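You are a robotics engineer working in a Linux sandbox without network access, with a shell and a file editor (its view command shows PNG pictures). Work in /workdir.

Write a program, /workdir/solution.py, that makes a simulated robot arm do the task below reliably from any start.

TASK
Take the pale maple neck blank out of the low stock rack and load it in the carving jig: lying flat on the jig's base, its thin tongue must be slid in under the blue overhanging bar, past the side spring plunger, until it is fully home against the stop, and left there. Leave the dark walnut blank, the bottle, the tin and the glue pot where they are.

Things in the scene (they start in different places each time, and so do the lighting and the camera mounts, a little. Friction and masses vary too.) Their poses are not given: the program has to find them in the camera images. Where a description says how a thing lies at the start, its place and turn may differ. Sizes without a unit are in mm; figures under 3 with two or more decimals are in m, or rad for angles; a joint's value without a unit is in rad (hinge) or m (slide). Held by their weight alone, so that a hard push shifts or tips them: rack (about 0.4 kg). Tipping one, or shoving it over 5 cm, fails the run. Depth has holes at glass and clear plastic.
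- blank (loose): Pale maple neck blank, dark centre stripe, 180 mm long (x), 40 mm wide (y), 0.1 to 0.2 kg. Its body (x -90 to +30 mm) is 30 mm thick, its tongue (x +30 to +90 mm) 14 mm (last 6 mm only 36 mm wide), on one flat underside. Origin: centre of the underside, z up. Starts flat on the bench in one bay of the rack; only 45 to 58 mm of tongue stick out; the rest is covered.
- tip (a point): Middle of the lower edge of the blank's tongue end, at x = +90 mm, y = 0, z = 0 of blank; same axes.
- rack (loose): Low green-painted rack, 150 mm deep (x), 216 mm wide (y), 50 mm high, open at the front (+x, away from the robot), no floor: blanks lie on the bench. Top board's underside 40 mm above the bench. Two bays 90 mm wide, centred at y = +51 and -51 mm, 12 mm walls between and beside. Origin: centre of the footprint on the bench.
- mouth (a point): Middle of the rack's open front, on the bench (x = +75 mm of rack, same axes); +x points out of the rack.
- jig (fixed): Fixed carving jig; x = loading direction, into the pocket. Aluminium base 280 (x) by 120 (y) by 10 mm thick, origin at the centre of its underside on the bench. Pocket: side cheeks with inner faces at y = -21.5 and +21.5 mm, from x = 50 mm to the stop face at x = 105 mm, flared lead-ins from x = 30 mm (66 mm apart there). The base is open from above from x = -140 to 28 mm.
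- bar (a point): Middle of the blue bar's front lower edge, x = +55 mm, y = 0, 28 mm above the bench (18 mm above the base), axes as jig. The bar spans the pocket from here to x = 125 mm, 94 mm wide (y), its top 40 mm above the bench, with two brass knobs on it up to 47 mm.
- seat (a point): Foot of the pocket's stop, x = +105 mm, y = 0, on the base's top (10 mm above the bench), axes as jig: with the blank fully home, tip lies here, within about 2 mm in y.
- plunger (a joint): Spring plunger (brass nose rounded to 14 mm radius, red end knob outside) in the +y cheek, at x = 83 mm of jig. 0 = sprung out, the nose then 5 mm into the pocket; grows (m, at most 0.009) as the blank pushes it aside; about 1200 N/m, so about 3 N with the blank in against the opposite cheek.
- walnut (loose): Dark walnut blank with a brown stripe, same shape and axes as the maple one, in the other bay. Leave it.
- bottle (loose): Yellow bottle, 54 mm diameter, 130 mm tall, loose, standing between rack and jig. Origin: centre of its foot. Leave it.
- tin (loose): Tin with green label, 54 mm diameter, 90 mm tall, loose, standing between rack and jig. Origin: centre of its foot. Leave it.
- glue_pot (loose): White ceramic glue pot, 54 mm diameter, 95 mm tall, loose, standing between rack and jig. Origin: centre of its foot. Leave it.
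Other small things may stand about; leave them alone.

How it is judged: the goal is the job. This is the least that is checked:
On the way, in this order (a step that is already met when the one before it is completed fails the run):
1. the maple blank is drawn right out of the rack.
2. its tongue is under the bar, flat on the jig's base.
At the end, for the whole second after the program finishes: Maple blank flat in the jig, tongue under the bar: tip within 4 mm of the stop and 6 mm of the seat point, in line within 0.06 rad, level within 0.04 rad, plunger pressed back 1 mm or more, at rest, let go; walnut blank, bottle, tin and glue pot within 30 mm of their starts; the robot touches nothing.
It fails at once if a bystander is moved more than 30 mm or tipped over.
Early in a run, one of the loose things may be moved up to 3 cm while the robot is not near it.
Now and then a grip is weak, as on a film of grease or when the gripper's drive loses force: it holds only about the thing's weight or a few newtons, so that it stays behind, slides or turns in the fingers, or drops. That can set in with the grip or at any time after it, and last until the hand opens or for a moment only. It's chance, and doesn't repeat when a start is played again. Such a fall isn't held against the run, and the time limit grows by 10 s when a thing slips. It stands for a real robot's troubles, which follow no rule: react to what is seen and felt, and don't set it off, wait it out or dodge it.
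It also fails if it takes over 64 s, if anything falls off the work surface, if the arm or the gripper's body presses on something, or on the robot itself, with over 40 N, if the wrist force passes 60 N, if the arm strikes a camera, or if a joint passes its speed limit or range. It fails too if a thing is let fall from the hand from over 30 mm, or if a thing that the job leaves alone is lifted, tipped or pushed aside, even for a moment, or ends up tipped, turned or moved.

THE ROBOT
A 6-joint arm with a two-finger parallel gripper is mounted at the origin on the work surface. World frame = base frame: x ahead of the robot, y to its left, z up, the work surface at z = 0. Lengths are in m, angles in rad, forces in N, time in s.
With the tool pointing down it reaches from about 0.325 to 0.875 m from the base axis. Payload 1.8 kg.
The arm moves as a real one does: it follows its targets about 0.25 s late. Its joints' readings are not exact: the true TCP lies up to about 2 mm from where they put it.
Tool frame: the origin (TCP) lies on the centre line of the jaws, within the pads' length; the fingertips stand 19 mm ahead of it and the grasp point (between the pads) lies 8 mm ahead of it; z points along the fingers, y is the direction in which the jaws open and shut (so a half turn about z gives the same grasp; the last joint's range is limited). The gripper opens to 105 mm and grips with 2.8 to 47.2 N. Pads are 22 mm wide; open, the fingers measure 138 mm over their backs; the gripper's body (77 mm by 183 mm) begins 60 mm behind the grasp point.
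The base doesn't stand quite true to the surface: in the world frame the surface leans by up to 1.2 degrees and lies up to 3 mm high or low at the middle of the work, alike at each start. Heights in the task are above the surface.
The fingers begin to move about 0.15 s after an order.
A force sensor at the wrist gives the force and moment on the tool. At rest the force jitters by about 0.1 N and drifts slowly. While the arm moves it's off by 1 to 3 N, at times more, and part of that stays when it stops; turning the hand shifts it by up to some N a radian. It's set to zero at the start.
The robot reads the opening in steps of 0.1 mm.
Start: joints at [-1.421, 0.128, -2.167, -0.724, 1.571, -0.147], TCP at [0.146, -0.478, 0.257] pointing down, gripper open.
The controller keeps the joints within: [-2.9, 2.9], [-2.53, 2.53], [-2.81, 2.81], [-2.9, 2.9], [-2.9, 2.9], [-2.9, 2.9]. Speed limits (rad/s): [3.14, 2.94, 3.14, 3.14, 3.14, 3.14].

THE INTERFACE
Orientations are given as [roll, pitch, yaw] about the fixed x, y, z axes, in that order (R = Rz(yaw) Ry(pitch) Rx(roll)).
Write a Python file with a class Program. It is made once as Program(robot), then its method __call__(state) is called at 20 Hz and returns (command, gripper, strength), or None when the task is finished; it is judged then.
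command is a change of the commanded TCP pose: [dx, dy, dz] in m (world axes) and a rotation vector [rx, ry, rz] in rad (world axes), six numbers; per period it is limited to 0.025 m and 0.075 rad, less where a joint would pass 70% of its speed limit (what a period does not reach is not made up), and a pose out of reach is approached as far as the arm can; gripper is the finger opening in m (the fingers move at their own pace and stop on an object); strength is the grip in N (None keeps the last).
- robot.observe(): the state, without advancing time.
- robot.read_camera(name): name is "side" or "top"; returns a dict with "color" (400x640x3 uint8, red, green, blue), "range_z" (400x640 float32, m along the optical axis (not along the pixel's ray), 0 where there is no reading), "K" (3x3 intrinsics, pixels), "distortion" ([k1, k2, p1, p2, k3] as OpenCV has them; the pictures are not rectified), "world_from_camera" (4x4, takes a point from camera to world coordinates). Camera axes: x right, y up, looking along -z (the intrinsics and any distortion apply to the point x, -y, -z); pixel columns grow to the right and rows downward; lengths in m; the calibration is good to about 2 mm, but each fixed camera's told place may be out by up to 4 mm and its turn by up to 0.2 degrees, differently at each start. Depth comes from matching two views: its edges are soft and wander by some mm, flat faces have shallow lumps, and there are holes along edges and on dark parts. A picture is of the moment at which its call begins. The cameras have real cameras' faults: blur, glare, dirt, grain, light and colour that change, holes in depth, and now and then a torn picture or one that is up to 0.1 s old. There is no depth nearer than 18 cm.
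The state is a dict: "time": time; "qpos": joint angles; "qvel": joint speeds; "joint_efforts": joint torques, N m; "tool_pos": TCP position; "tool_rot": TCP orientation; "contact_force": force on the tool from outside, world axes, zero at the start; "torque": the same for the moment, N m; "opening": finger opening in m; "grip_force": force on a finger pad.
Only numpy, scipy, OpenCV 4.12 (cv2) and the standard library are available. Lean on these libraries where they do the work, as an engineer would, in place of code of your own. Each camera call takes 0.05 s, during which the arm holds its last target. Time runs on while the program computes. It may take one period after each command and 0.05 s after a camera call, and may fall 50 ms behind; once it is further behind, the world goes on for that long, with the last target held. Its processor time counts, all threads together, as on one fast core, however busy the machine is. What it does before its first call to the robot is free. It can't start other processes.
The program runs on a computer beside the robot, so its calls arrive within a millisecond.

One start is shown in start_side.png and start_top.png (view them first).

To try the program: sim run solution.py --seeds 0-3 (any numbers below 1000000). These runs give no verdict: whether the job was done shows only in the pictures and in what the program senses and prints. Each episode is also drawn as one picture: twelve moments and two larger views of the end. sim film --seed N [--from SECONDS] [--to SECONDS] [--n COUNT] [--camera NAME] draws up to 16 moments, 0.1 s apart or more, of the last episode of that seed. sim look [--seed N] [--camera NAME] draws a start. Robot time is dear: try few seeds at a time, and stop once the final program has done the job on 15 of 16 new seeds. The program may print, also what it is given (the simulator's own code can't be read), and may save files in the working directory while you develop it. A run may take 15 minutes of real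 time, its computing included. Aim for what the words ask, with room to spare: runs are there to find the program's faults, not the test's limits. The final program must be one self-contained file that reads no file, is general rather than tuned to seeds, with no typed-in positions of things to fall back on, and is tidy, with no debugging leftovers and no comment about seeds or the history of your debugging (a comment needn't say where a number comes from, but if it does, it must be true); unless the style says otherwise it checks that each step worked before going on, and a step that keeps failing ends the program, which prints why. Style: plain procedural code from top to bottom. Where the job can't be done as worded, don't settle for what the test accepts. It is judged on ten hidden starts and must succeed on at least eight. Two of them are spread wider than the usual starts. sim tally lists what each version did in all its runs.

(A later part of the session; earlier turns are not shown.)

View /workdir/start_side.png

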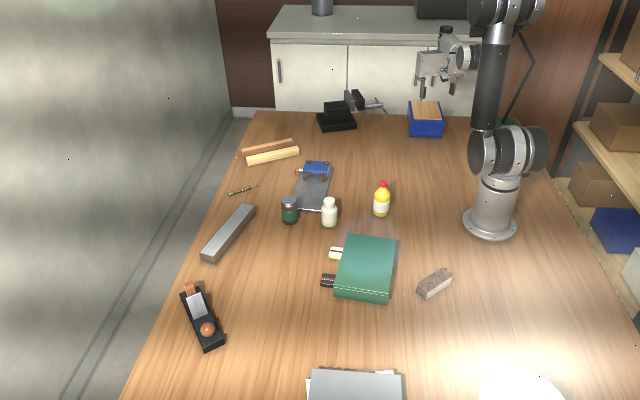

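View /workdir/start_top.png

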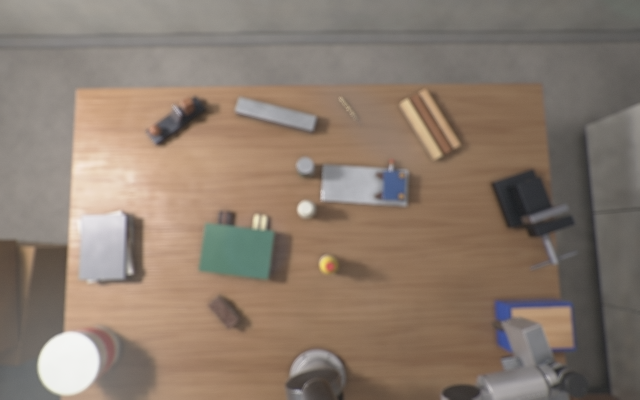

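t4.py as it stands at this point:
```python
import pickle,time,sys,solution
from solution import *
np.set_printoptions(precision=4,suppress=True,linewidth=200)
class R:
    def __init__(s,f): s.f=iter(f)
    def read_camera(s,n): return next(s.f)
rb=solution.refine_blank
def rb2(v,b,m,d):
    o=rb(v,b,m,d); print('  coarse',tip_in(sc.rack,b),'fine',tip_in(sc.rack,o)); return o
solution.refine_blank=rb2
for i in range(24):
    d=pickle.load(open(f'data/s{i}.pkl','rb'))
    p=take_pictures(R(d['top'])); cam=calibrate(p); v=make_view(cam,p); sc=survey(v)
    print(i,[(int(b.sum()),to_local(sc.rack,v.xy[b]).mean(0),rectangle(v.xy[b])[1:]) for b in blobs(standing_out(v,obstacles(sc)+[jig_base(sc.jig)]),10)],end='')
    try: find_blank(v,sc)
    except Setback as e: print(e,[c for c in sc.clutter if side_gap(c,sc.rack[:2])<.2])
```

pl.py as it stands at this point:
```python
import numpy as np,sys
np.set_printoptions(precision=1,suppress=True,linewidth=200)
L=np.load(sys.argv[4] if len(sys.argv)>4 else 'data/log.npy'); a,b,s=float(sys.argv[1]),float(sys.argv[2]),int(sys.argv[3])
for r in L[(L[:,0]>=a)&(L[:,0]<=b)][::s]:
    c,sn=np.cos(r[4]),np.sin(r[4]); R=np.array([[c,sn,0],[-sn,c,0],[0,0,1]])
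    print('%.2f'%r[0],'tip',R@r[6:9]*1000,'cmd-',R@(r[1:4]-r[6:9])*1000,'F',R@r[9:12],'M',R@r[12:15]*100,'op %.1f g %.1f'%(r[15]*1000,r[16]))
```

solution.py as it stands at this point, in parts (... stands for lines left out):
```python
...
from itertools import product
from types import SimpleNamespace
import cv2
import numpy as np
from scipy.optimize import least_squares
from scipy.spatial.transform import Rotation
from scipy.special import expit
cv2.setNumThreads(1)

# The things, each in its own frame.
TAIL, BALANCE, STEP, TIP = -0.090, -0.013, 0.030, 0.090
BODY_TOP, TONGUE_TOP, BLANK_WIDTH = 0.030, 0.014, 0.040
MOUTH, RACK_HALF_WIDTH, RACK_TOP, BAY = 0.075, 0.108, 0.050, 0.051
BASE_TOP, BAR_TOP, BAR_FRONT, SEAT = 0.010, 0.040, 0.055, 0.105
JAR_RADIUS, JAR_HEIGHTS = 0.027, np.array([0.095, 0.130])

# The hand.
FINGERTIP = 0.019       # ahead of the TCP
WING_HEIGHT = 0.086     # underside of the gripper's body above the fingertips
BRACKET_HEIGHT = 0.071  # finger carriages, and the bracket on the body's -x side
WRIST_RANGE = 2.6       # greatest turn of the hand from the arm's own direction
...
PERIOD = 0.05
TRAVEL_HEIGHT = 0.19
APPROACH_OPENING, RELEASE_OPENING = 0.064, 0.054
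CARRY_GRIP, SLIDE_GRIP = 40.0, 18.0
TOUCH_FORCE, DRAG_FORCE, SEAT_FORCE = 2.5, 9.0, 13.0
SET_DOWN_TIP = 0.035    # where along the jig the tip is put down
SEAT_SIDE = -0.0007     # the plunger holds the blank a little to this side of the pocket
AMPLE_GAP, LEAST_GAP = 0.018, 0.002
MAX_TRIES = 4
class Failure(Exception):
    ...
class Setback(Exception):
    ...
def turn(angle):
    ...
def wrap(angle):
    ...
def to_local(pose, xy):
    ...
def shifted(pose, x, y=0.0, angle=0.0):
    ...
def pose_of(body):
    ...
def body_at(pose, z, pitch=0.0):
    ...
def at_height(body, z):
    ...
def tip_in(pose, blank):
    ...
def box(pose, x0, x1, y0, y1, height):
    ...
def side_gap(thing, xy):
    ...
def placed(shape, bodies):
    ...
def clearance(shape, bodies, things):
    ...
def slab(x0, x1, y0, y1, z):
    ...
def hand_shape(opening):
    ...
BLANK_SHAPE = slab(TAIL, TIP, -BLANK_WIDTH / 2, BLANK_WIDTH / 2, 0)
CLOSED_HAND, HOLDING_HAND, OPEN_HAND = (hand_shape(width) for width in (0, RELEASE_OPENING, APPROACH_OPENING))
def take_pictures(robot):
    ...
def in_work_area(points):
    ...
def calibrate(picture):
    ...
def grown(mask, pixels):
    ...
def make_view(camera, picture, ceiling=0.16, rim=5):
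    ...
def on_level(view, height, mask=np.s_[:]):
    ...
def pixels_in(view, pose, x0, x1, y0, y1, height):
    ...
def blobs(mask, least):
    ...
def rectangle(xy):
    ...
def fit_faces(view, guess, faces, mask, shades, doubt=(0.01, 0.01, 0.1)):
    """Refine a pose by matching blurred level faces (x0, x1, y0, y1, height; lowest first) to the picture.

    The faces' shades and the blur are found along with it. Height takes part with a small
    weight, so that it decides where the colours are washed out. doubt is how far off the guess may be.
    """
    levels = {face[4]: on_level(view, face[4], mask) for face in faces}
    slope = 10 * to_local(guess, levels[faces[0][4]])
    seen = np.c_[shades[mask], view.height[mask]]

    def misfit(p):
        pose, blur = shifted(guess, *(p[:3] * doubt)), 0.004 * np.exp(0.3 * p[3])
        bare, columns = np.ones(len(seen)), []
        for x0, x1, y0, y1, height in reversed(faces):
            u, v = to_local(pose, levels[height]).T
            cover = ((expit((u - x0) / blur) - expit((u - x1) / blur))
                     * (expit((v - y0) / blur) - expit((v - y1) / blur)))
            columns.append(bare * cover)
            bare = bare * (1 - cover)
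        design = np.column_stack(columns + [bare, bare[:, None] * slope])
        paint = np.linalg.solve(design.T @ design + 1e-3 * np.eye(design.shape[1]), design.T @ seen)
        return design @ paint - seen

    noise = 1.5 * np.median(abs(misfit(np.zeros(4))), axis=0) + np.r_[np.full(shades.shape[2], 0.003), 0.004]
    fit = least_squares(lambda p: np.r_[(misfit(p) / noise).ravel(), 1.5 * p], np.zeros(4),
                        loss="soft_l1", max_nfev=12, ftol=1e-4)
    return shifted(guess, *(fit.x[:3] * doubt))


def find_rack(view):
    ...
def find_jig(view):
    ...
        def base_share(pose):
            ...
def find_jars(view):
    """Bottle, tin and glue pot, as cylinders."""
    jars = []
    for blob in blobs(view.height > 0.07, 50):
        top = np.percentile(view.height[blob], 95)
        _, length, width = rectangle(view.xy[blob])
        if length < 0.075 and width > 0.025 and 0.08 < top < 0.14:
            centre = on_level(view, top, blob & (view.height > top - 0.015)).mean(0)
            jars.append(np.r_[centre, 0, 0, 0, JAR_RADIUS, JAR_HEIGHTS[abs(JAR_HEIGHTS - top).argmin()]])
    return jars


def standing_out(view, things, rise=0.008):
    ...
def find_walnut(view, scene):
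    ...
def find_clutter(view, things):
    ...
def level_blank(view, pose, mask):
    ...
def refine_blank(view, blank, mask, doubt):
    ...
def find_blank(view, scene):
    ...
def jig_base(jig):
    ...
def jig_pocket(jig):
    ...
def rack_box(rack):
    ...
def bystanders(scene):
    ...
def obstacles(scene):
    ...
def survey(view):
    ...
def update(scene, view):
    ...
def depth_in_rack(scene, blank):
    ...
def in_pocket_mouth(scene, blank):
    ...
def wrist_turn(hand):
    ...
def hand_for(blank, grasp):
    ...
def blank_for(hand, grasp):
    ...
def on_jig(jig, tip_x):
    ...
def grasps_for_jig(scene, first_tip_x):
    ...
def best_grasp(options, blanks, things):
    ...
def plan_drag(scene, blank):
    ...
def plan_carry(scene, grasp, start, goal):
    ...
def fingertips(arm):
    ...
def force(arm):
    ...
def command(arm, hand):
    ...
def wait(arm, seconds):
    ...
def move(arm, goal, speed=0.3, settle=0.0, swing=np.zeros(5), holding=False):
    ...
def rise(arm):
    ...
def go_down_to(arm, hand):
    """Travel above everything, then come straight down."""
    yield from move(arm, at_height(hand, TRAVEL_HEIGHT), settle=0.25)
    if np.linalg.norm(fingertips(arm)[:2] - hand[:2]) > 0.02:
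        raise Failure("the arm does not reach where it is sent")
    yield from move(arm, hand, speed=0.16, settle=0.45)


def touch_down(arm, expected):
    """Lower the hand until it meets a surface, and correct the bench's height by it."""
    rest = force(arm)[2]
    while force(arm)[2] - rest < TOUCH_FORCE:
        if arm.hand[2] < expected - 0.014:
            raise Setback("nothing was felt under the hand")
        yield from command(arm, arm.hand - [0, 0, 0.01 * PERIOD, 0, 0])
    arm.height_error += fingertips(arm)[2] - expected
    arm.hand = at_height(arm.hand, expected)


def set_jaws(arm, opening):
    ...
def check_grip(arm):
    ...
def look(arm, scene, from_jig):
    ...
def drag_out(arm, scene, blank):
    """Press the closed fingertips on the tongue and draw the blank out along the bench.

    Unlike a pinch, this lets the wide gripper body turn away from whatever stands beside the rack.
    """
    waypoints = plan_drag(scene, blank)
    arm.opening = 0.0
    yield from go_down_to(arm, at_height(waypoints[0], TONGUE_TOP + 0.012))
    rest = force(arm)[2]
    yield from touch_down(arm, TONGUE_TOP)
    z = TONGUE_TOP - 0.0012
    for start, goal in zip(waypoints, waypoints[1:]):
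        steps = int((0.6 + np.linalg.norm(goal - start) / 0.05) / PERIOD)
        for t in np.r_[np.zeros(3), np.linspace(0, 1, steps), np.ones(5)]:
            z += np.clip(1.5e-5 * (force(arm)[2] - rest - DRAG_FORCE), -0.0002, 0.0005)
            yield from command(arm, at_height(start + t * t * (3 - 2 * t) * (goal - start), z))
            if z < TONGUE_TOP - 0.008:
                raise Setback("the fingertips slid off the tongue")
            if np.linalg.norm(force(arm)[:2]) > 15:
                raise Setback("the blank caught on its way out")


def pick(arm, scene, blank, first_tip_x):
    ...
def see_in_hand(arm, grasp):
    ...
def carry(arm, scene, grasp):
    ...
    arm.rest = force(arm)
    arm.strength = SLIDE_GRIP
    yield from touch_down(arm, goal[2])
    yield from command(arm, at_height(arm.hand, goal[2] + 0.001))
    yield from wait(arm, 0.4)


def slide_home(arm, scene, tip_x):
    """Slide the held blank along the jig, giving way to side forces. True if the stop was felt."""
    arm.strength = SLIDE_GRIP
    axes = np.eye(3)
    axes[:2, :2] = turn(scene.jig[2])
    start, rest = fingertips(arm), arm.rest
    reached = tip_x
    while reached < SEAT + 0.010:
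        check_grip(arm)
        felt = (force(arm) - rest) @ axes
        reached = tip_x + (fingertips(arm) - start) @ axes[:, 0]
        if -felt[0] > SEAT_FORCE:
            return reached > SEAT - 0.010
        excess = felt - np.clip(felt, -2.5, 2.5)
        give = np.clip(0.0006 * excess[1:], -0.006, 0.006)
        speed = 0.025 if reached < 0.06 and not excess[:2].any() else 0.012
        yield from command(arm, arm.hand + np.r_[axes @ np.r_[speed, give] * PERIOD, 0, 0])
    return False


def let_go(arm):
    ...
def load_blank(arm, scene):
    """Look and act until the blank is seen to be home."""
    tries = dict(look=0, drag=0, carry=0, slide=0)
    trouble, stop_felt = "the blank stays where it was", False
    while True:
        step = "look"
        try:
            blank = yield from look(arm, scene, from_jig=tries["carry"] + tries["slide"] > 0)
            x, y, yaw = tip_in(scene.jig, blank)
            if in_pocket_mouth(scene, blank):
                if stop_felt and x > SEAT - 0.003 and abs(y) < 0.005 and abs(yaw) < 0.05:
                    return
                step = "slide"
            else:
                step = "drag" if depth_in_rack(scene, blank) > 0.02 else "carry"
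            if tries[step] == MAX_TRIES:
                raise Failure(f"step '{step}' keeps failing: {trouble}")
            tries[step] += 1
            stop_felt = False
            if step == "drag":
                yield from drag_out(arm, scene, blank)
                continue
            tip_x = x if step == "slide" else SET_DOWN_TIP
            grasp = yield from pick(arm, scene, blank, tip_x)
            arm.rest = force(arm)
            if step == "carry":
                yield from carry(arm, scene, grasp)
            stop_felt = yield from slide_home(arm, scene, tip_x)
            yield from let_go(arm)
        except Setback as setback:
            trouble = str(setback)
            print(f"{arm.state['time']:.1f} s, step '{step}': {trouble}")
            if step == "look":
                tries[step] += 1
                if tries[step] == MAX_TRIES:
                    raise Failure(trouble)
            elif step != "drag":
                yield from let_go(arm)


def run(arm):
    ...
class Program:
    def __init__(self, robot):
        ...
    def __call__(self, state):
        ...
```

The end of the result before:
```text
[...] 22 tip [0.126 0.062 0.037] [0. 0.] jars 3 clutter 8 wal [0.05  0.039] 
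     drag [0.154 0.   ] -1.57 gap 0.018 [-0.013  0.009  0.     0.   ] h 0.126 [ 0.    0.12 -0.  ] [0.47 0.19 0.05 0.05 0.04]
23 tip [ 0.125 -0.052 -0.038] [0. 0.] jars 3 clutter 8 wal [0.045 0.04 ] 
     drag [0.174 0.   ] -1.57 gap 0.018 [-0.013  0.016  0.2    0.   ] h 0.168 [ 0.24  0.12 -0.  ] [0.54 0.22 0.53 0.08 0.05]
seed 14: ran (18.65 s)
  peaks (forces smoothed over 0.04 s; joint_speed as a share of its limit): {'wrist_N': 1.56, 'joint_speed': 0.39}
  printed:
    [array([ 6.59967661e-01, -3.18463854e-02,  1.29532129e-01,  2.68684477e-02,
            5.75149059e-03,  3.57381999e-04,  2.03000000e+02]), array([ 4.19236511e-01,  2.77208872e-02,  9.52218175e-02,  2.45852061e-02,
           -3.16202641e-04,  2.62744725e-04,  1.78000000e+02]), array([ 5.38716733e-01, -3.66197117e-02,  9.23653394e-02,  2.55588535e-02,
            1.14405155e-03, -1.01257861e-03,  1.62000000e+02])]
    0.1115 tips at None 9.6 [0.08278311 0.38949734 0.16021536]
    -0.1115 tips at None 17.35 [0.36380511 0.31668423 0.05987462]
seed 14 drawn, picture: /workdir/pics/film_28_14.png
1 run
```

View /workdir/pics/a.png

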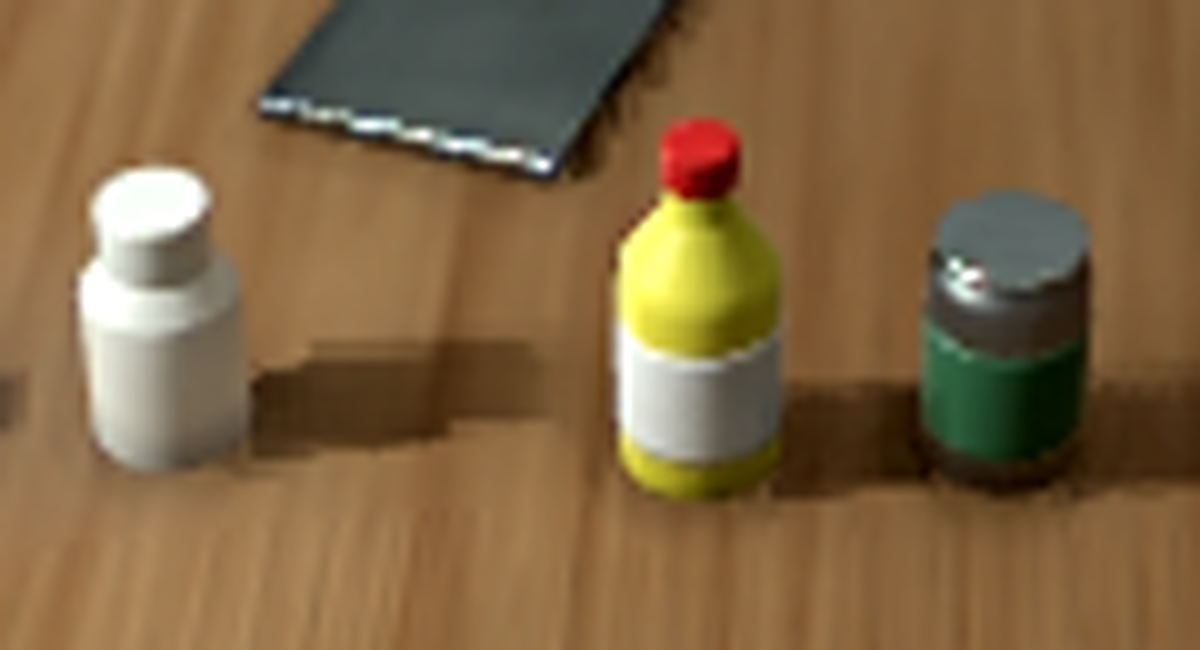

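```bash
cd /workdir; python3 - <<'E'
s=open('solution.py').read()
s=s.replace("JAR_RADIUS, JAR_HEIGHTS = 0.027, np.array([0.095, 0.130])","JAR_RADIUS, JAR_TOP, NECK_RADIUS, NECK_TOP = 0.027, 0.095, 0.018, 0.130")
s=s.replace('''            jars.append(np.r_[centre, 0, 0, 0, JAR_RADIUS, JAR_HEIGHTS[abs(JAR_HEIGHTS - top).argmin()]])
''','''            jars.append(np.r_[centre, 0, 0, 0, JAR_RADIUS, JAR_TOP])
            if top > (JAR_TOP + NECK_TOP) / 2:
                jars.append(np.r_[centre, 0, 0, 0, NECK_RADIUS, NECK_TOP])
''').replace("glue pot, as cylinders.","glue pot as cylinders, with a second one for the bottle's neck.")
s=s.replace('''    fit = least_squares(lambda p: np.r_[(misfit(p) / noise).ravel(), 1.5 * p], np.zeros(4),
                        loss="soft_l1", max_nfev=12, ftol=1e-4)
''','''
    def residuals(p):
        return np.r_[(misfit(p) / noise).ravel(), 1.5 * p]

    start = min((np.array([0, y, 0, 0]) for y in np.linspace(-1.5, 1.5, 7)), key=lambda p: abs(residuals(p)).sum())
    fit = least_squares(residuals, start, loss="soft_l1", max_nfev=12, ftol=1e-4)
''')
open('solution.py','w').write(s)
E
OMP_NUM_THREADS=1 python3 t4.py | grep -o 'coarse.*'
cat > hook.py <<'E'

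import pickle as _pk
np.set_printoptions(precision=4,suppress=True,linewidth=200)
_D=dict(log=[],pics=[],ev=[])
_A=[None]
def _say(*a): print('%.2f'%_A[0].state['time'],*a)
_c=command
def command(arm,hand):
    yield from _c(arm,hand)
    _D['log'].append(np.r_[arm.state['time'],arm.hand,fingertips(arm),force(arm),arm.state['torque'],arm.state['opening'],arm.state['grip_force']])
_tp=take_pictures
def take_pictures(r):
    p=_tp(r); _D['pics'].append((_A[0].state['time'],p)); return p
def _wrapgen(name):
    f=globals()[name]
    def g(*a,**k):
        t=_A[0].state['time']
        r=yield from f(*a,**k)
        _D['ev'].append((name,t,_A[0].state['time']))
        if name=='look':
            sc=a[1]; _D['scene']=sc
            _say('look: rack-tip',tip_in(sc.rack,r),'jig-tip',tip_in(sc.jig,r),'z,pitch',r[[2,4]],'in rack %.4f'%depth_in_rack(sc,r))
        elif name=='touch_down': _say('touch, height_error %.4f'%_A[0].height_error)
        elif name=='slide_home':
            L=np.array([l for l in _D['log'] if l[0]>t]); F=(L[:,9:12]-a[0].rest); R=turn(a[1].jig[2]); Fx=F[:,:2]@R; d=(L[:,6:8]-L[0,6:8])@R
            _say('slide',r,'from %.1f'%t,'end x %.4f dy %.4f'%(a[2]+d[-1,0],d[-1,1]),'Fx mid %.1f Fy %.1f..%.1f Fz %.1f..%.1f'%(Fx[:-8,0].min(initial=0),Fx[:,1].min(),Fx[:,1].max(),F[:,2].min(),F[:,2].max()))
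        else: _say(name,'from %.1f'%t,'' if r is None else r)
        return r
    globals()[name]=g
for _n in ('look','drag_out','pick','carry','slide_home','touch_down'): _wrapgen(_n)
_s=see_in_hand
def see_in_hand(arm,grasp):
    e=blank_for(np.r_[fingertips(arm), arm.hand[3:]], grasp); _D.setdefault('inhand',[]).append((len(_D['pics']),e))
    r=_s(arm,grasp); _say('in hand: seen-expected',to_local(pose_of(e),r[:2]),'%.3f'%(r[3]-e[3]),'z %.3f'%e[2],'dz,pitch',r[[2,4]]-e[[2,4]]); return r
_P=Program
class Program(_P):
    def __call__(s,st):
        _A[0]=s.arm
        r=_P.__call__(s,st)
        if r is None or 62.5<st['time'] and not _D.get('saved'):
            _D['saved']=1
            if r is None: _D['end']=[s.arm.robot.read_camera('side')['color']]
            fn='data/run_%08x.pkl'%(abs(hash(_D['pics'][0][1]['world_from_camera'].tobytes()))%2**32); _pk.dump(_D,open(fn,'wb')); print(fn)
        return r
E
cat > go.sh <<'E'
cd /workdir; cat ${2:-solution.py} hook.py > dev.py; sim run dev.py --seeds $1 > o.txt
python3 - <<'P'
import re,os
seed=None
for l in open('/workdir/o.txt'):
    m=re.match(r'seed (\d+):',l)
    if m: seed=m[1]
    m=re.search(r'data/run_\w+.pkl',l)
    if m:
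        if os.path.exists(m[0]): os.rename(m[0],f'data/r{seed}.pkl')
    elif 'printed:' not in l: print(l.rstrip().replace("peaks (forces smoothed over 0.04 s; joint_speed as a share of its limit)","peaks"))
P
E
sed -i "s#L=np.load(.*'data/log.npy');#import pickle; L=np.array(pickle.load(open(f'data/r{sys.argv[4]}.pkl','rb'))['log']);#" pl.py
bash go.sh 1-3
```

```text
coarse [ 0.1253 -0.0429  0.    ] fine [ 0.1253 -0.0394  0.0368]
coarse [ 0.1153 -0.0678  0.    ] fine [ 0.1297 -0.0546 -0.0145]
coarse [ 0.125  -0.0534  0.    ] fine [ 0.122  -0.0512 -0.0555]
coarse [ 0.1248 -0.0578  0.    ] fine [ 0.1279 -0.0564 -0.045 ]
coarse [ 0.1219 -0.0543  0.    ] fine [ 0.129  -0.0501 -0.012 ]
coarse [0.1177 0.045  0.    ] fine [ 0.1225  0.0479 -0.0395]
coarse [0.1267 0.0525 0.    ] fine [0.136  0.053  0.0164]
coarse [ 0.1253 -0.0513  0.    ] fine [ 0.1285 -0.0448  0.0443]
coarse [0.1245 0.053  0.    ] fine [ 0.1306  0.0508 -0.0229]
coarse [0.1272 0.0616 0.    ] fine [0.1337 0.0623 0.0271]
coarse [ 0.1256 -0.0433  0.    ] fine [ 0.1244 -0.039   0.056 ]
coarse [0.1174 0.0539 0.    ] fine [ 0.1242  0.0566 -0.1263]
coarse [ 0.1335 -0.0437  0.    ] fine [ 0.1324 -0.0485 -0.0459]
coarse [ 0.1393 -0.0489  0.    ] fine [ 0.1326 -0.0469 -0.0484]
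coarse [0.1281 0.057  0.    ] fine [0.1291 0.056  0.0207]
coarse [0.1301 0.0494 0.    ] fine [ 0.1281  0.0482 -0.0214]
coarse [ 0.1212 -0.0426  0.    ] fine [ 0.1236 -0.0411  0.0363]
coarse [0.1194 0.0516 0.    ] fine [0.1217 0.0542 0.0285]
coarse [0.1339 0.0541 0.    ] fine [ 0.1361  0.0548 -0.0109]
coarse [0.1225 0.054  0.    ] fine [ 0.1218  0.0571 -0.0041]
coarse [0.1241 0.0553 0.    ] fine [0.1239 0.054  0.0396]
coarse [0.1284 0.0537 0.    ] fine [ 0.1266  0.0554 -0.0464]
coarse [0.1188 0.0636 0.    ] fine [0.1262 0.0622 0.0367]
coarse [ 0.1256 -0.0512  0.    ] fine [ 0.1254 -0.0521 -0.0381]
seed 1: ran (36.67 s, 0.12 s of it while the program computed)
  peaks: {'wrist_N': 16.46, 'joint_speed': 0.48}
    4.37 look: rack-tip [ 0.1296 -0.0531 -0.01  ] jig-tip [-0.5501 -0.2027  1.9561] z,pitch [0. 0.] in rack 0.1254
    9.37 touch, height_error -0.0060
    13.37 drag_out from 4.4
    15.57 look: rack-tip [ 0.2739 -0.0492 -0.0085] jig-tip [-0.609  -0.0707  1.9572] z,pitch [0. 0.] in rack -0.0189
    19.92 pick from 15.6 (-0.013, 0.009, 0.0, 0.0)
    24.77 in hand: seen-expected [-0.0061 -0.0071] -0.005 z 0.118 dz,pitch [0. 0.]
    26.97 touch, height_error -0.0026
    27.42 carry from 19.9
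    32.62 slide True from 27.4 end x 0.1071 dy -0.0011 Fx mid -3.7 Fy -3.8..1.0 Fz -0.2..4.5
    35.17 look: rack-tip [ 0.0652 -0.7386 -1.9632] jig-tip [0.1067 0.0014 0.0022] z,pitch [0.01 0.  ] in rack -inf
    The blank is home in the jig.
seed 2: ran (33.82 s, 0.07 s of it while the program computed)
  peaks: {'wrist_N': 24.96, 'joint_speed': 0.53}
    3.77 look: rack-tip [ 0.1225 -0.0513 -0.0513] jig-tip [-0.2923  0.0332  0.9731] z,pitch [0. 0.] in rack 0.1323
    8.47 touch, height_error -0.0032
    12.57 drag_out from 3.8
    14.78 look: rack-tip [ 0.2694 -0.0517 -0.0499] jig-tip [-0.2156  0.1585  0.9744] z,pitch [0. 0.] in rack -0.0146
    19.12 pick from 14.8 (-0.013, 0.009, 0.4, 0.0)
    22.23 in hand: seen-expected [-0.0054  0.004 ] 0.021 z 0.118 dz,pitch [0. 0.]
    24.07 touch, height_error 0.0038
    24.52 carry from 19.1
    29.82 slide True from 24.5 end x 0.1105 dy 0.0005 Fx mid -3.1 Fy -5.9..3.5 Fz -0.7..12.0
    32.33 look: rack-tip [ 0.3018 -0.4055 -1.0203] jig-tip [ 0.1038 -0.0003 -0.0003] z,pitch [0.01 0.  ] in rack -inf
    The blank is home in the jig.
seed 3: ran (40.88 s, 0.43 s of it while the program computed)
  peaks: {'wrist_N': 18.83, 'joint_speed': 0.52}
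    3.70 look: rack-tip [ 0.1257 -0.0562 -0.0548] jig-tip [-0.2782 -0.1196  1.6687] z,pitch [0. 0.] in rack 0.1290
    8.62 touch, height_error -0.0033
    12.68 drag_out from 3.7
    14.88 look: rack-tip [ 0.2717 -0.0523 -0.0372] jig-tip [-0.3026  0.0241  1.6812] z,pitch [0. 0.] in rack -0.0169
    19.36 pick from 14.9 (-0.013, 0.009, 0.4, 0.0)
    22.71 in hand: seen-expected [0.0024 0.0005] 0.009 z 0.118 dz,pitch [0. 0.]
    25.11 touch, height_error -0.0023
    25.56 carry from 19.4
    26.86 slide False from 25.6 end x 0.0581 dy -0.0011 Fx mid -2.3 Fy -1.9..2.2 Fz -0.4..12.7
    29.51 look: rack-tip [ 0.1966 -0.4    -1.7   ] jig-tip [ 0.0535 -0.0018  0.0111] z,pitch [0.01 0.  ] in rack -inf
    32.98 pick from 29.5 (-0.013, 0.009, 0.0, 0.0)
    36.83 slide True from 33.0 end x 0.1035 dy 0.0014 Fx mid -3.3 Fy -0.3..4.9 Fz -0.5..2.9
    39.38 look: rack-tip [ 0.1905 -0.451  -1.714 ] jig-tip [ 0.1049 -0.0009 -0.0033] z,pitch [0.01 0.  ] in rack -inf
    The blank is home in the jig.
seed 1 drawn, picture: /workdir/pics/film_31_1.png
seed 2 drawn, picture: /workdir/pics/film_31_2.png
seed 3 drawn, picture: /workdir/pics/film_31_3.png
3 run
```

View /workdir/pics/film_31_3.png

```bash
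cd /workdir; python3 pl.py 24.6 27.3 1 3; echo; python3 pl.py 23.8 30.4 2 2
cat > v6.py <<'E'
import pickle,sys,numpy as np,cv2
from solution import *
rows=[]
for s in sys.argv[1:]:
    D=pickle.load(open(f'data/r{s}.pkl','rb')); cam=calibrate(D['pics'][0][1]); row=[]
    def ortho(p,pose,h,img):
        X,Y=np.meshgrid(np.arange(-.15,.15,.0007),np.arange(.07,-.07,-.0007))
        P=np.c_[np.c_[X.ravel(),Y.ravel()]@turn(pose[2]).T+pose[:2],np.full(X.size,h)]
        W=cam.lean.apply(P)+cam.origin; T=p['world_from_camera']; C=(W-T[:3,3])@T[:3,:3]*[1,-1,-1]
        uv=cv2.projectPoints(C,np.zeros(3),np.zeros(3),p['K'],np.array(p['distortion']))[0].reshape(*X.shape,2).astype(np.float32)
        return cv2.remap(img,uv,None,cv2.INTER_CUBIC)
    def hm(p,z0):
        v=make_view(cam,p,9); H=np.zeros(p['range_z'].shape); H[cam.crop]=v.height
        return cv2.applyColorMap(np.clip((H-z0+.02)/.09*255,0,255).astype(np.uint8),cv2.COLORMAP_TURBO)
    k,e=D['inhand'][0]; p=D['pics'][k][1]
    for img in (p['color'][...,::-1].copy(),hm(p,e[2])):
        o=ortho(p,pose_of(e),e[2]+.02,img); cv2.rectangle(o,(86,71),(343,129),(0,0,255)); row.append(o)
    p=D['pics'][-1][1]
    for img in (p['color'][...,::-1].copy(),hm(p,.01)): row.append(ortho(p,D['scene'].jig,.04,img))
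    rows.append(np.hstack(row))
cv2.imwrite('pics/a.png',np.vstack(rows))
E
python3 v6.py 1 2 3
```

View /workdir/pics/a.png

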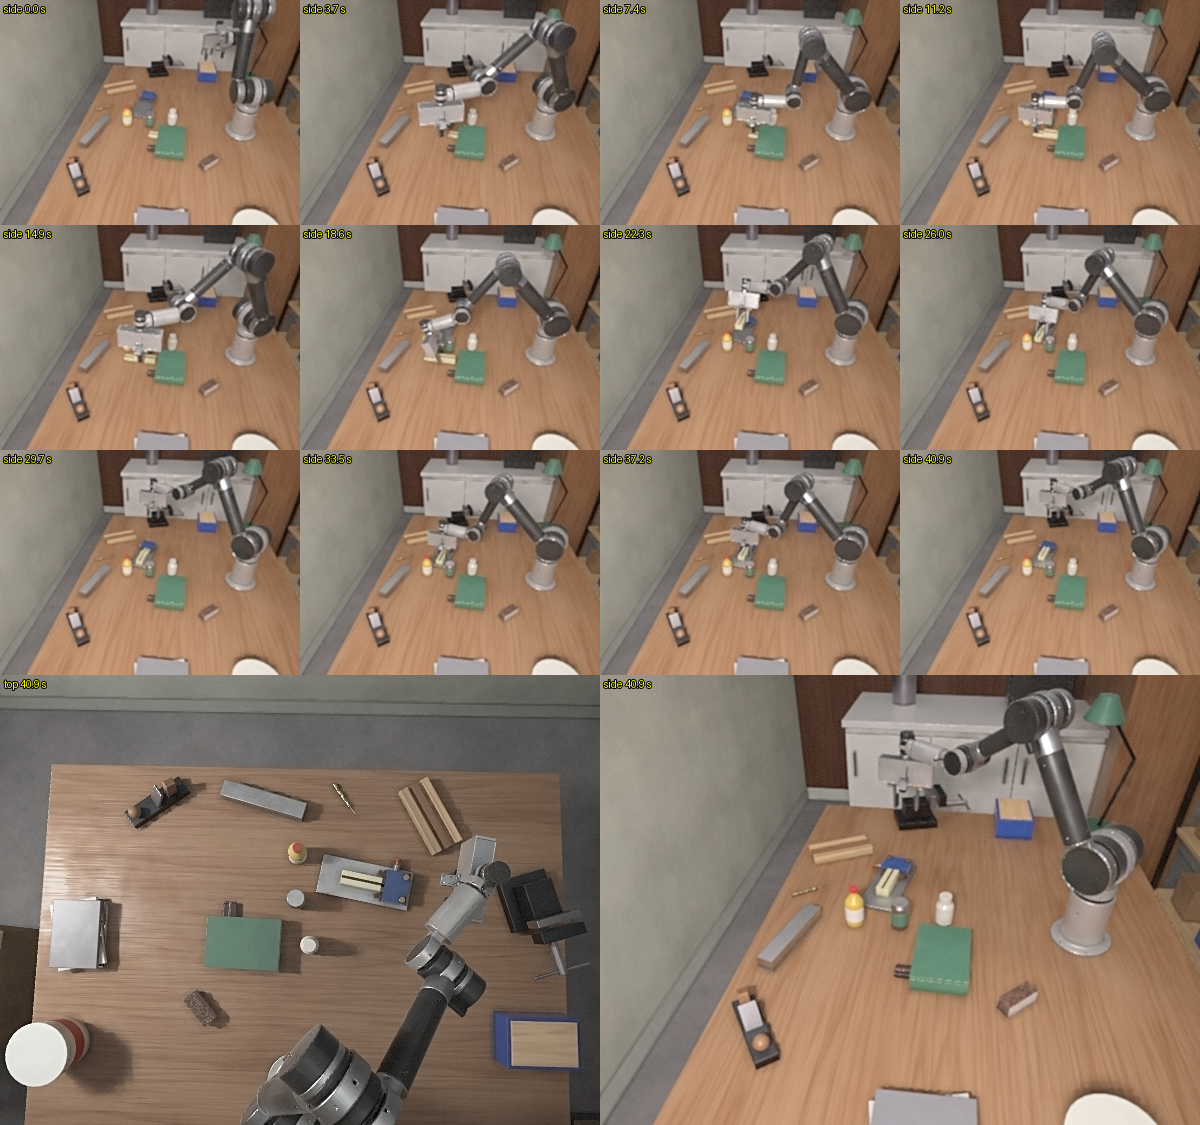

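```text
24.61 tip [ 13.1 621.2  25.3] cmd- [-0.5 -0.1 -3.3] F [ 0.2  0.5 -1.1] M [  0.7 -38.7  -0.3] op 40.0 g 18.0
24.66 tip [ 13.1 621.1  24.7] cmd- [-0.5 -0.1 -3.2] F [ 0.4  0.4 -1.2] M [ -0.1 -37.7   0.1] op 40.0 g 18.0
24.71 tip [ 13.1 621.1  24.2] cmd- [-0.4 -0.  -3.2] F [ 0.6  0.7 -1.2] M [  0.1 -38.3   0.7] op 40.0 g 18.0
24.76 tip [ 13.  621.   23.6] cmd- [-0.4  0.1 -3.1] F [ 0.6  0.4 -1.2] M [ -0.6 -37.8   1. ] op 40.0 g 18.0
24.81 tip [ 13.  620.9  23.1] cmd- [-0.4  0.1 -3.1] F [ 0.3  0.4 -1.4] M [ -0.3 -37.6  -0.1] op 40.0 g 18.0
24.86 tip [ 13.  620.8  22.6] cmd- [-0.4  0.2 -3.1] F [ 0.1  0.4 -1.5] M [  0.4 -37.9  -0.1] op 40.0 g 18.0
24.91 tip [ 13.  620.8  22.1] cmd- [-0.3  0.2 -3.1] F [ 0.3  0.5 -1.4] M [ -0.4 -38.3   0.1] op 40.0 g 18.0
24.96 tip [ 13.  620.8  21.5] cmd- [-0.3  0.3 -3. ] F [ 0.3  0.2 -1.1] M [ -0.2 -37.8  -0.2] op 40.0 g 18.0
25.01 tip [ 13.  620.7  21. ] cmd- [-0.3  0.4 -3. ] F [ 0.   0.3 -1.1] M [ -0.3 -37.4  -0.7] op 40.0 g 18.0
25.06 tip [ 13.  620.6  20.4] cmd- [-0.3  0.4 -2.9] F [-0.2  0.3 -1.3] M [  0.3 -37.8   0.1] op 40.0 g 18.0
25.11 tip [ 12.9 620.6  20. ] cmd- [-0.3  0.4 -3. ] F [ 0.8 -1.1  3.8] M [-35.4   1.7  12.6] op 40.0 g 18.0
25.16 tip [ 13. 621.  19.] cmd- [-0.3 -0.   1. ] F [-0.1 -0.9  6.6] M [-38.8  36.7   9.8] op 40.0 g 17.9
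25.21 tip [ 13.1 621.3  19. ] cmd- [-0.4 -0.3  1. ] F [-0.1 -1.4  9.5] M [-51.6  59.2  11.7] op 40.0 g 17.9
25.26 tip [ 13.  621.3  19. ] cmd- [-0.4 -0.3  1. ] F [ 0.  -1.3  9.4] M [-53.2  57.5  12.5] op 40.0 g 17.9
25.31 tip [ 13.1 621.3  19. ] cmd- [-0.4 -0.3  1. ] F [-0.2 -1.4  9.4] M [-51.9  58.9  12.3] op 40.0 g 17.9
25.36 tip [ 13.1 621.3  19. ] cmd- [-0.4 -0.3  1. ] F [-0.2 -1.3  9.4] M [-52.4  58.5  12.6] op 40.0 g 17.9
25.41 tip [ 13.1 621.3  19. ] cmd- [-0.4 -0.3  1. ] F [-0.2 -1.4  9.4] M [-52.   58.2  12.8] op 40.0 g 17.9
25.46 tip [ 13.1 621.4  19. ] cmd- [-0.4 -0.3  1. ] F [-0.2 -1.5  9.4] M [-52.   58.3  12.2] op 40.0 g 17.9
25.51 tip [ 13.  621.3  19. ] cmd- [-0.4 -0.3  1. ] F [-0.2 -1.4  9.5] M [-52.5  58.6  11.9] op 40.0 g 17.9
25.56 tip [ 13.1 621.3  19. ] cmd- [-0.4 -0.3  1. ] F [-0.2 -1.3  9.4] M [-51.9  58.6  12.7] op 40.0 g 17.9
25.61 tip [ 13.  621.3  19. ] cmd- [ 0.9 -0.3  1.3] F [-0.2 -1.5  9.4] M [-53.2  59.   12.8] op 40.0 g 17.9
25.66 tip [ 13.1 621.3  19. ] cmd- [ 2.1 -0.3  1.5] F [-0.3 -1.4  9.5] M [-52.6  58.7  12.2] op 40.0 g 17.9
25.71 tip [ 13.1 621.4  19. ] cmd- [ 3.3 -0.4  1.7] F [-0.1 -1.4  9.4] M [-52.2  58.1  12.4] op 40.0 g 17.9
25.76 tip [ 13.1 621.3  19. ] cmd- [ 4.6 -0.3  2. ] F [-0.3 -1.4  9.5] M [-52.6  58.3  12.4] op 40.0 g 17.9
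25.81 tip [ 13.1 621.4  19. ] cmd- [ 5.8 -0.3  2.2] F [-0.3 -1.4  9.4] M [-52.6  58.2  12.1] op 40.0 g 17.9
25.86 tip [ 13.  621.3  19. ] cmd- [ 7.1 -0.3  2.5] F [-0.2 -1.3  9.4] M [-52.   58.2  12.2] op 40.0 g 17.9
25.91 tip [ 13.1 621.4  19. ] cmd- [ 8.3 -0.3  2.7] F [0.1 0.  8.7] M [-27.1  49.7  -3.5] op 40.0 g 18.0
25.96 tip [ 13.  621.3  19. ] cmd- [ 9.6 -0.3  3. ] F [ 1.   2.4 10.2] M [ 14.1  48.3 -18.7] op 40.0 g 18.0
26.01 tip [ 13.  621.1  18.9] cmd- [10.9 -0.1  3.3] F [ 0.5  2.3 11.5] M [ 10.   58.9 -19.7] op 40.0 g 18.0
26.06 tip [ 12.9 620.8  18.9] cmd- [12.2  0.2  3.6] F [ 0.1  2.5 10.3] M [ 15.2  56.1 -17.5] op 40.0 g 18.0
26.11 tip [ 13.3 620.4  18.9] cmd- [13.1  0.6  3.9] F [-2.1  1.1 11.4] M [-5.7 90.1 -9. ] op 40.0 g 18.0
26.16 tip [ 14.  620.   18.8] cmd- [13.6  1.   4.2] F [-1.8  1.3 11.1] M [-10.7  84.   -5.7] op 40.0 g 18.0
26.21 tip [ 14.9 619.6  18.9] cmd- [14.   1.4  4.5] F [-1.7  1.3 10.5] M [-11.7  80.7  -4.9] op 40.0 g 18.0
26.26 tip [ 16.  619.3  18.9] cmd- [14.2  1.7  4.8] F [-1.8  0.8 10.8] M [-11.   76.3  -2.4] op 40.0 g 18.0
26.31 tip [ 17.1 619.1  18.9] cmd- [14.3  1.9  5.1] F [-1.1  1.   6.8] M [ 4.  43.  -1.6] op 40.0 g 18.0
26.36 tip [ 18.3 619.   18.9] cmd- [14.3  2.1  5.2] F [-1.   0.8  5.7] M [12.7 33.4 -0.7] op 40.0 g 18.0
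26.41 tip [ 19.5 618.8  18.9] cmd- [14.4  2.3  5.3] F [-0.8  1.   5.1] M [13.7 23.6 -0.5] op 40.0 g 18.0
26.46 tip [ 20.7 618.6  18.9] cmd- [14.4  2.4  5.4] F [-0.8  0.8  4.3] M [12.  13.3  0.2] op 40.0 g 18.0
26.51 tip [ 22.  618.4  18.9] cmd- [14.4  2.7  5.5] F [-0.7  0.1  3.2] M [10.9  2.4  0.4] op 40.0 g 18.0
26.56 tip [ 24.3 618.1  19. ] cmd- [13.3  3.   5.5] F [ 0.  -0.1  0.1] M [  4.3 -29.2   0.1] op 40.0 g 18.0
26.61 tip [ 26.8 617.8  19.3] cmd- [12.   3.2  5.2] F [ 0.5  0.4 -1.6] M [ -1.  -38.5   0.7] op 40.0 g 18.0
26.66 tip [ 29.4 618.2  20.3] cmd- [10.7  2.8  4.2] F [-0.2  0.3 -1.6] M [ -0.4 -38.4   0.3] op 40.0 g 18.0
26.71 tip [ 31.4 619.1  21.6] cmd- [10.   2.   2.8] F [-12.7   1.2  -0.7] M [ 12.7 197.9 -24.4] op 40.0 g 18.0
26.76 tip [ 34.  619.6  22.6] cmd- [8.  1.4 1.9] F [-0.8  1.  -1.6] M [  2.5 -29.4  -0.8] op 40.0 g 18.0
26.81 tip [ 36.  620.3  23.7] cmd- [7.3 0.7 0.8] F [-7.2  2.6 -0.8] M [ 26.8 109.   -5.6] op 40.0 g 18.0
26.86 tip [ 36.1 620.3  24. ] cmd- [7.7 0.7 0.5] F [-14.9   2.2  -1.1] M [ 35.1 230.8  -3.8] op 40.0 g 18.0
26.91 tip [ 36.2 620.2  24.1] cmd- [-0.1  0.1 -0.1] F [-17.6   2.1  -0.5] M [ 30.2 275.9  -6.8] op 40.0 g 18.0
26.96 tip [ 36.2 620.1  24.1] cmd- [-0.1  0.2 -0.1] F [-19.1   1.9  -0.1] M [ 28.  302.2  -9.4] op 40.0 g 18.0
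27.01 tip [ 36.2 620.1  24.1] cmd- [-0.1  0.1 -0.1] F [-18.6   1.9  -0. ] M [ 29.9 291.4  -7.9] op 40.0 g 18.0
27.06 tip [ 36.2 620.1  24.1] cmd- [-0.1  0.2 -0.1] F [-18.5   2.   -0.1] M [ 29.9 289.2  -8. ] op 40.0 g 18.0
27.11 tip [ 37.8 619.7  23.7] cmd- [-1.7  0.5  0.3] F [-1.4  0.5  0. ] M [ -0.2 -12.4   0.6] op 44.0 g 0.0
27.16 tip [ 37.9 619.8  23.8] cmd- [-1.8  0.4  0.2] F [-0.2  0.6  0.4] M [  2.6 -20.8  -0.4] op 50.3 g 0.0
27.21 tip [ 37.9 619.8  23.7] cmd- [-1.8  0.5  0.3] F [-0.1  0.4 -0.1] M [  0.5 -23.8  -0.4] op 52.7 g 0.0
27.26 tip [ 38.  620.   23.9] cmd- [-1.8  0.3  0.1] F [-0.1 -0.1 -0.8] M [ -0.8 -26.7   0. ] op 53.5 g 0.0

23.82 tip [290.  501.8  28.6] cmd- [-0.9 -0.4 -3.6] F [ 0.4 -0.1 -1.1] M [ -0.4 -35.   -0. ] op 40.0 g 18.0
23.93 tip [289.9 501.6  27.6] cmd- [-0.7 -0.2 -3.6] F [ 0.4 -0.3 -1.1] M [ -1.3 -33.3  -0.3] op 40.0 g 16.8
24.02 tip [289.9 501.5  26.5] cmd- [-0.7 -0.1 -3.5] F [ 0.2 -0.2 -1.2] M [ -0.4 -33.4  -0.4] op 40.0 g 16.7
24.12 tip [290.  501.6  18.6] cmd- [-0.8 -0.2  1.4] F [ 0.3 -0.2  1.5] M [-10.2 -19.6   3.8] op 40.0 g 16.7
24.23 tip [289.9 501.5  18. ] cmd- [-0.8 -0.1  2. ] F [0.4 0.3 0.2] M [  5.6 -26.3  -2.1] op 40.0 g 16.7
24.32 tip [289.9 501.6  18. ] cmd- [-0.7 -0.1  2. ] F [0.2 0.2 0.6] M [  3.1 -25.   -1. ] op 40.0 g 16.7
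24.43 tip [289.9 501.6  18. ] cmd- [-0.8 -0.1  2. ] F [0.3 0.2 0.6] M [  2.9 -24.8  -1.8] op 40.0 g 16.7
24.52 tip [289.9 501.5  18. ] cmd- [-0.7 -0.1  2. ] F [1.1 0.6 1.3] M [  9.6 -27.2  -2.6] op 40.0 g 16.7
24.62 tip [289.4 501.   18.3] cmd- [2.3 0.5 1.7] F [ 0.3  0.2 -1.4] M [ -0.8 -34.7   0.1] op 40.0 g 16.7
24.73 tip [289.4 500.9  19.1] cmd- [4.8 0.6 0.9] F [ 0.   0.2 -1.5] M [  2.6 -31.7  -0.7] op 40.0 g 16.7
24.82 tip [290.1 499.5  18.9] cmd- [6.6 1.9 1.1] F [-0.1  0.1 -1.3] M [  1.5 -32.8  -1.3] op 40.0 g 16.7
24.93 tip [291.1 498.3  18.7] cmd- [8.  3.2 1.3] F [-0.5 -0.1 -1.6] M [  0.3 -29.2   1.4] op 40.0 g 16.7
25.02 tip [294.7 499.3  20.2] cmd- [ 7.   2.1 -0.2] F [-0.5  0.1 -2. ] M [  0.1 -35.1   0.9] op 40.0 g 16.7
25.12 tip [298.4 500.7  22. ] cmd- [ 5.8  0.7 -2. ] F [-0.3  0.1 -1.6] M [  0.2 -35.    0.1] op 39.8 g 16.7
25.23 tip [301.6 501.5  23.4] cmd- [ 5.1 -0.1 -3.4] F [-0.1  0.1 -1.7] M [  0.  -34.5   0.2] op 39.8 g 16.7
25.32 tip [304.5 502.1  24.2] cmd- [ 4.6 -0.6 -4.2] F [ 0.1 -0.4 -1.7] M [ -0.4 -33.3  -0.4] op 39.8 g 16.7
25.43 tip [306.7 501.8  23. ] cmd- [ 4.9 -0.4 -3. ] F [-0.1  0.  -1.4] M [ -0.4 -32.5   0. ] op 39.8 g 16.7
25.52 tip [308.9 501.4  21.7] cmd- [ 5.3  0.  -1.7] F [-0.  -0.3 -1.1] M [ -0.5 -33.   -0.3] op 39.8 g 16.7
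25.62 tip [311.1 501.5  21.3] cmd- [ 5.6 -0.1 -1.3] F [-1.5 -0.1 -0.1] M [-0.8 -3.8 -0.7] op 39.8 g 16.7
25.73 tip [313.5 501.4  21. ] cmd- [ 5.7  0.  -1. ] F [-1.2 -0.1 -0.3] M [ 5.3 -6.8 -2.6] op 39.8 g 16.7
25.82 tip [316.1 501.4  21. ] cmd- [ 5.6  0.  -1. ] F [-1.3  0.  -0.5] M [ 5.9 -6.6 -3.9] op 39.8 g 16.7
25.93 tip [318.8 501.6  21.1] cmd- [ 4.  -0.2 -1.1] F [-0.   1.6 -1.6] M [ 22.5 -30.6   0.3] op 39.8 g 18.0
26.02 tip [321.1 501.6  21.1] cmd- [ 3.  -0.2 -1.1] F [-0.5  1.8 -1.2] M [ 35.9 -27.2   1. ] op 39.8 g 18.0
26.12 tip [322.7 501.6  21. ] cmd- [ 2.6 -0.2 -1. ] F [-0.4  2.  -1.4] M [ 41.6 -24.8   0.5] op 39.8 g 18.0
26.23 tip [324.  501.6  21. ] cmd- [ 2.4 -0.1 -1. ] F [-0.7  2.2 -1.5] M [ 46.6 -22.9   0.3] op 39.8 g 18.0
26.32 tip [325.3 501.6  21. ] cmd- [ 2.4 -0.1 -1. ] F [-0.8  2.3 -1.4] M [ 50.5 -22.4   0.5] op 39.8 g 18.0
26.43 tip [326.5 501.6  21. ] cmd- [ 2.4 -0.1 -1. ] F [-0.8  2.8 -1.5] M [ 55.5 -21.7  -0.2] op 39.8 g 18.0
26.52 tip [327.7 501.6  21. ] cmd- [ 2.4 -0.1 -1. ] F [-0.7  3.1 -1.5] M [ 60.3 -19.6  -0.9] op 39.8 g 18.0
26.62 tip [328.9 501.5  21. ] cmd- [ 2.4 -0.  -1. ] F [-0.7  3.4 -1.3] M [ 64.1 -18.5  -1. ] op 39.8 g 18.0
26.73 tip [330.1 501.5  21. ] cmd- [ 2.4  0.  -1. ] F [-0.8  3.1 -1.6] M [ 67.4 -18.4  -1.4] op 39.8 g 18.0
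26.82 tip [331.3 501.5  21. ] cmd- [ 2.3  0.1 -1. ] F [-0.8  3.5 -1.1] M [ 68.5 -16.9  -2.6] op 39.8 g 18.0
26.93 tip [332.5 501.6  21. ] cmd- [ 2.4  0.1 -1. ] F [-1.1  3.1 -1.4] M [ 67.6 -14.7  -2. ] op 39.8 g 18.0
27.02 tip [333.7 501.6  21. ] cmd- [ 2.3  0.1 -1. ] F [-1.   3.4 -1.4] M [ 65.9 -13.2  -2.4] op 39.8 g 18.0
27.12 tip [335.  501.6  20.9] cmd- [ 2.3  0.2 -0.9] F [-1.2  3.3 -1.1] M [ 63.8 -11.7  -3.3] op 39.8 g 18.0
27.23 tip [336.2 501.6  21. ] cmd- [ 2.3  0.2 -0.9] F [-0.7  3.5 -1.1] M [59.  -9.2 -3.5] op 39.8 g 18.0
27.32 tip [337.4 501.6  21. ] cmd- [ 2.2  0.2 -1. ] F [-1.1  2.8 -0.3] M [55.1 -7.6 -3.3] op 39.8 g 18.0
27.43 tip [338.6 501.6  20.9] cmd- [ 2.2  0.2 -0.9] F [-1.1  2.1 -0. ] M [51.  -5.9 -2.8] op 39.8 g 18.0
27.52 tip [339.9 501.6  20.9] cmd- [ 2.2  0.2 -0.9] F [-0.8  2.1  0.3] M [45.4 -3.8 -2.4] op 39.8 g 18.0
27.62 tip [341.1 501.6  20.9] cmd- [ 2.2  0.2 -0.9] F [-0.7  1.8  0.4] M [41.  -2.7 -2.3] op 39.8 g 18.0
27.73 tip [342.2 501.7  20.9] cmd- [ 2.3  0.2 -0.9] F [-2.1  1.5  2.1] M [31.2 23.4 -2.3] op 39.8 g 18.0
27.82 tip [343.2 501.7  21. ] cmd- [ 2.4  0.2 -0.9] F [-2.4  0.3  2.4] M [17.4 34.2 -2.3] op 39.8 g 18.0
27.93 tip [344.4 501.7  20.9] cmd- [ 2.5  0.2 -0.8] F [-2.8  0.5  2.4] M [17.7 41.4 -3.2] op 39.8 g 18.0
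28.02 tip [345.5 501.7  20.9] cmd- [ 2.5  0.2 -0.7] F [-2.8  0.4  2.8] M [15.3 44.8 -4.2] op 39.8 g 18.0
28.12 tip [346.8 501.6  20.9] cmd- [ 2.5  0.2 -0.6] F [-2.9  0.6  2.1] M [20.1 39.4 -6.2] op 39.8 g 18.0
28.23 tip [348.  501.7  20.9] cmd- [ 2.5  0.2 -0.6] F [-2.3  1.5  1.3] M [27.6 27.9 -9. ] op 39.8 g 18.0
28.32 tip [349.1 501.6  20.9] cmd- [ 2.5  0.2 -0.5] F [-2.1  1.5  0.2] M [ 37.6  15.  -12. ] op 39.8 g 18.0
28.43 tip [350.4 501.6  20.9] cmd- [ 2.5  0.2 -0.6] F [-2.1  2.3 -0.7] M [ 42.    6.8 -13.3] op 39.8 g 18.0
28.52 tip [351.6 501.6  21. ] cmd- [ 2.5  0.2 -0.6] F [-2.1  2.4 -1.2] M [ 42.7   4.5 -14. ] op 39.8 g 18.0
28.62 tip [352.8 501.6  21. ] cmd- [ 2.5  0.2 -0.7] F [-2.   2.4 -1.6] M [ 42.4   3.5 -14.2] op 39.8 g 18.0
28.73 tip [354.  501.6  21.1] cmd- [ 2.4  0.2 -0.7] F [-1.9  2.5 -1.4] M [ 40.9   4.2 -14.2] op 39.8 g 18.0
28.82 tip [355.3 501.6  21.1] cmd- [ 2.4  0.2 -0.8] F [-1.9  2.2 -1.3] M [ 38.4   3.1 -13.9] op 39.8 g 18.0
28.93 tip [356.5 501.6  21.2] cmd- [ 2.3  0.2 -0.8] F [-2.3  1.9 -1.5] M [ 35.7   3.3 -14.1] op 39.8 g 18.0
29.02 tip [357.8 501.6  21.2] cmd- [ 2.3  0.2 -0.8] F [-1.9  1.7 -1.6] M [ 34.4   2.  -14.4] op 39.8 g 18.0
29.12 tip [359.  501.6  21.2] cmd- [ 2.3  0.2 -0.8] F [-1.7  1.7 -1.6] M [ 31.8   1.7 -13.2] op 39.8 g 18.0
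29.23 tip [360.1 501.6  21.2] cmd- [ 2.3  0.2 -0.8] F [-1.4  1.3 -1.2] M [ 29.6   0.7 -13.3] op 39.8 g 18.0
29.32 tip [361.4 501.6  21.2] cmd- [ 2.3  0.2 -0.9] F [-1.8  1.5 -1.7] M [ 27.3   0.2 -13.5] op 39.8 g 18.0
29.43 tip [362.6 501.6  21.2] cmd- [ 2.3  0.2 -0.8] F [-1.7  1.4 -1.5] M [ 24.9  -1.3 -13.1] op 39.8 g 18.0
29.52 tip [363.8 501.6  21.2] cmd- [ 2.3  0.2 -0.8] F [-1.9  1.3 -1.3] M [ 23.8  -1.3 -13.3] op 39.8 g 18.0
29.62 tip [365.  501.6  21.2] cmd- [ 2.3  0.2 -0.8] F [-1.4  0.9 -1.4] M [ 21.5  -2.4 -12.8] op 39.8 g 18.0
29.73 tip [365.1 501.6  20.9] cmd- [ 3.4  0.2 -0.5] F [-8.7  0.3  3. ] M [  9.9 136.8 -19.3] op 39.8 g 18.0
29.82 tip [365.  501.7  20.9] cmd- [ 4.6  0.1 -0.2] F [-13.9  -5.9  10.8] M [-82.6 282.1   6.9] op 39.8 g 18.0
29.93 tip [365.1 501.7  20.9] cmd- [-0.1  0.   0. ] F [-20.9  -4.7  14.8] M [-61.1 428.  -10.8] op 39.8 g 18.0
30.02 tip [365.1 501.7  20.9] cmd- [-0.1  0.   0. ] F [-20.1  -4.   13.9] M [-50.9 408.4 -19. ] op 39.8 g 18.0
30.12 tip [366.4 500.8  20.7] cmd- [-1.4  0.9  0.1] F [ 0.1  0.1 -0.1] M [  0.9 -25.5  -0. ] op 50.2 g 0.0
30.23 tip [366.6 500.8  20.8] cmd- [-1.5  0.9  0.1] F [-0.6 -0.2 -0.7] M [ -1.2 -26.7   1.1] op 53.5 g 0.0
30.32 tip [367.3 501.5  21.3] cmd- [-2.3  0.2 -0.5] F [ 0.2  0.2 -0.2] M [  0.9 -26.2   0.5] op 54.0 g 0.0
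```

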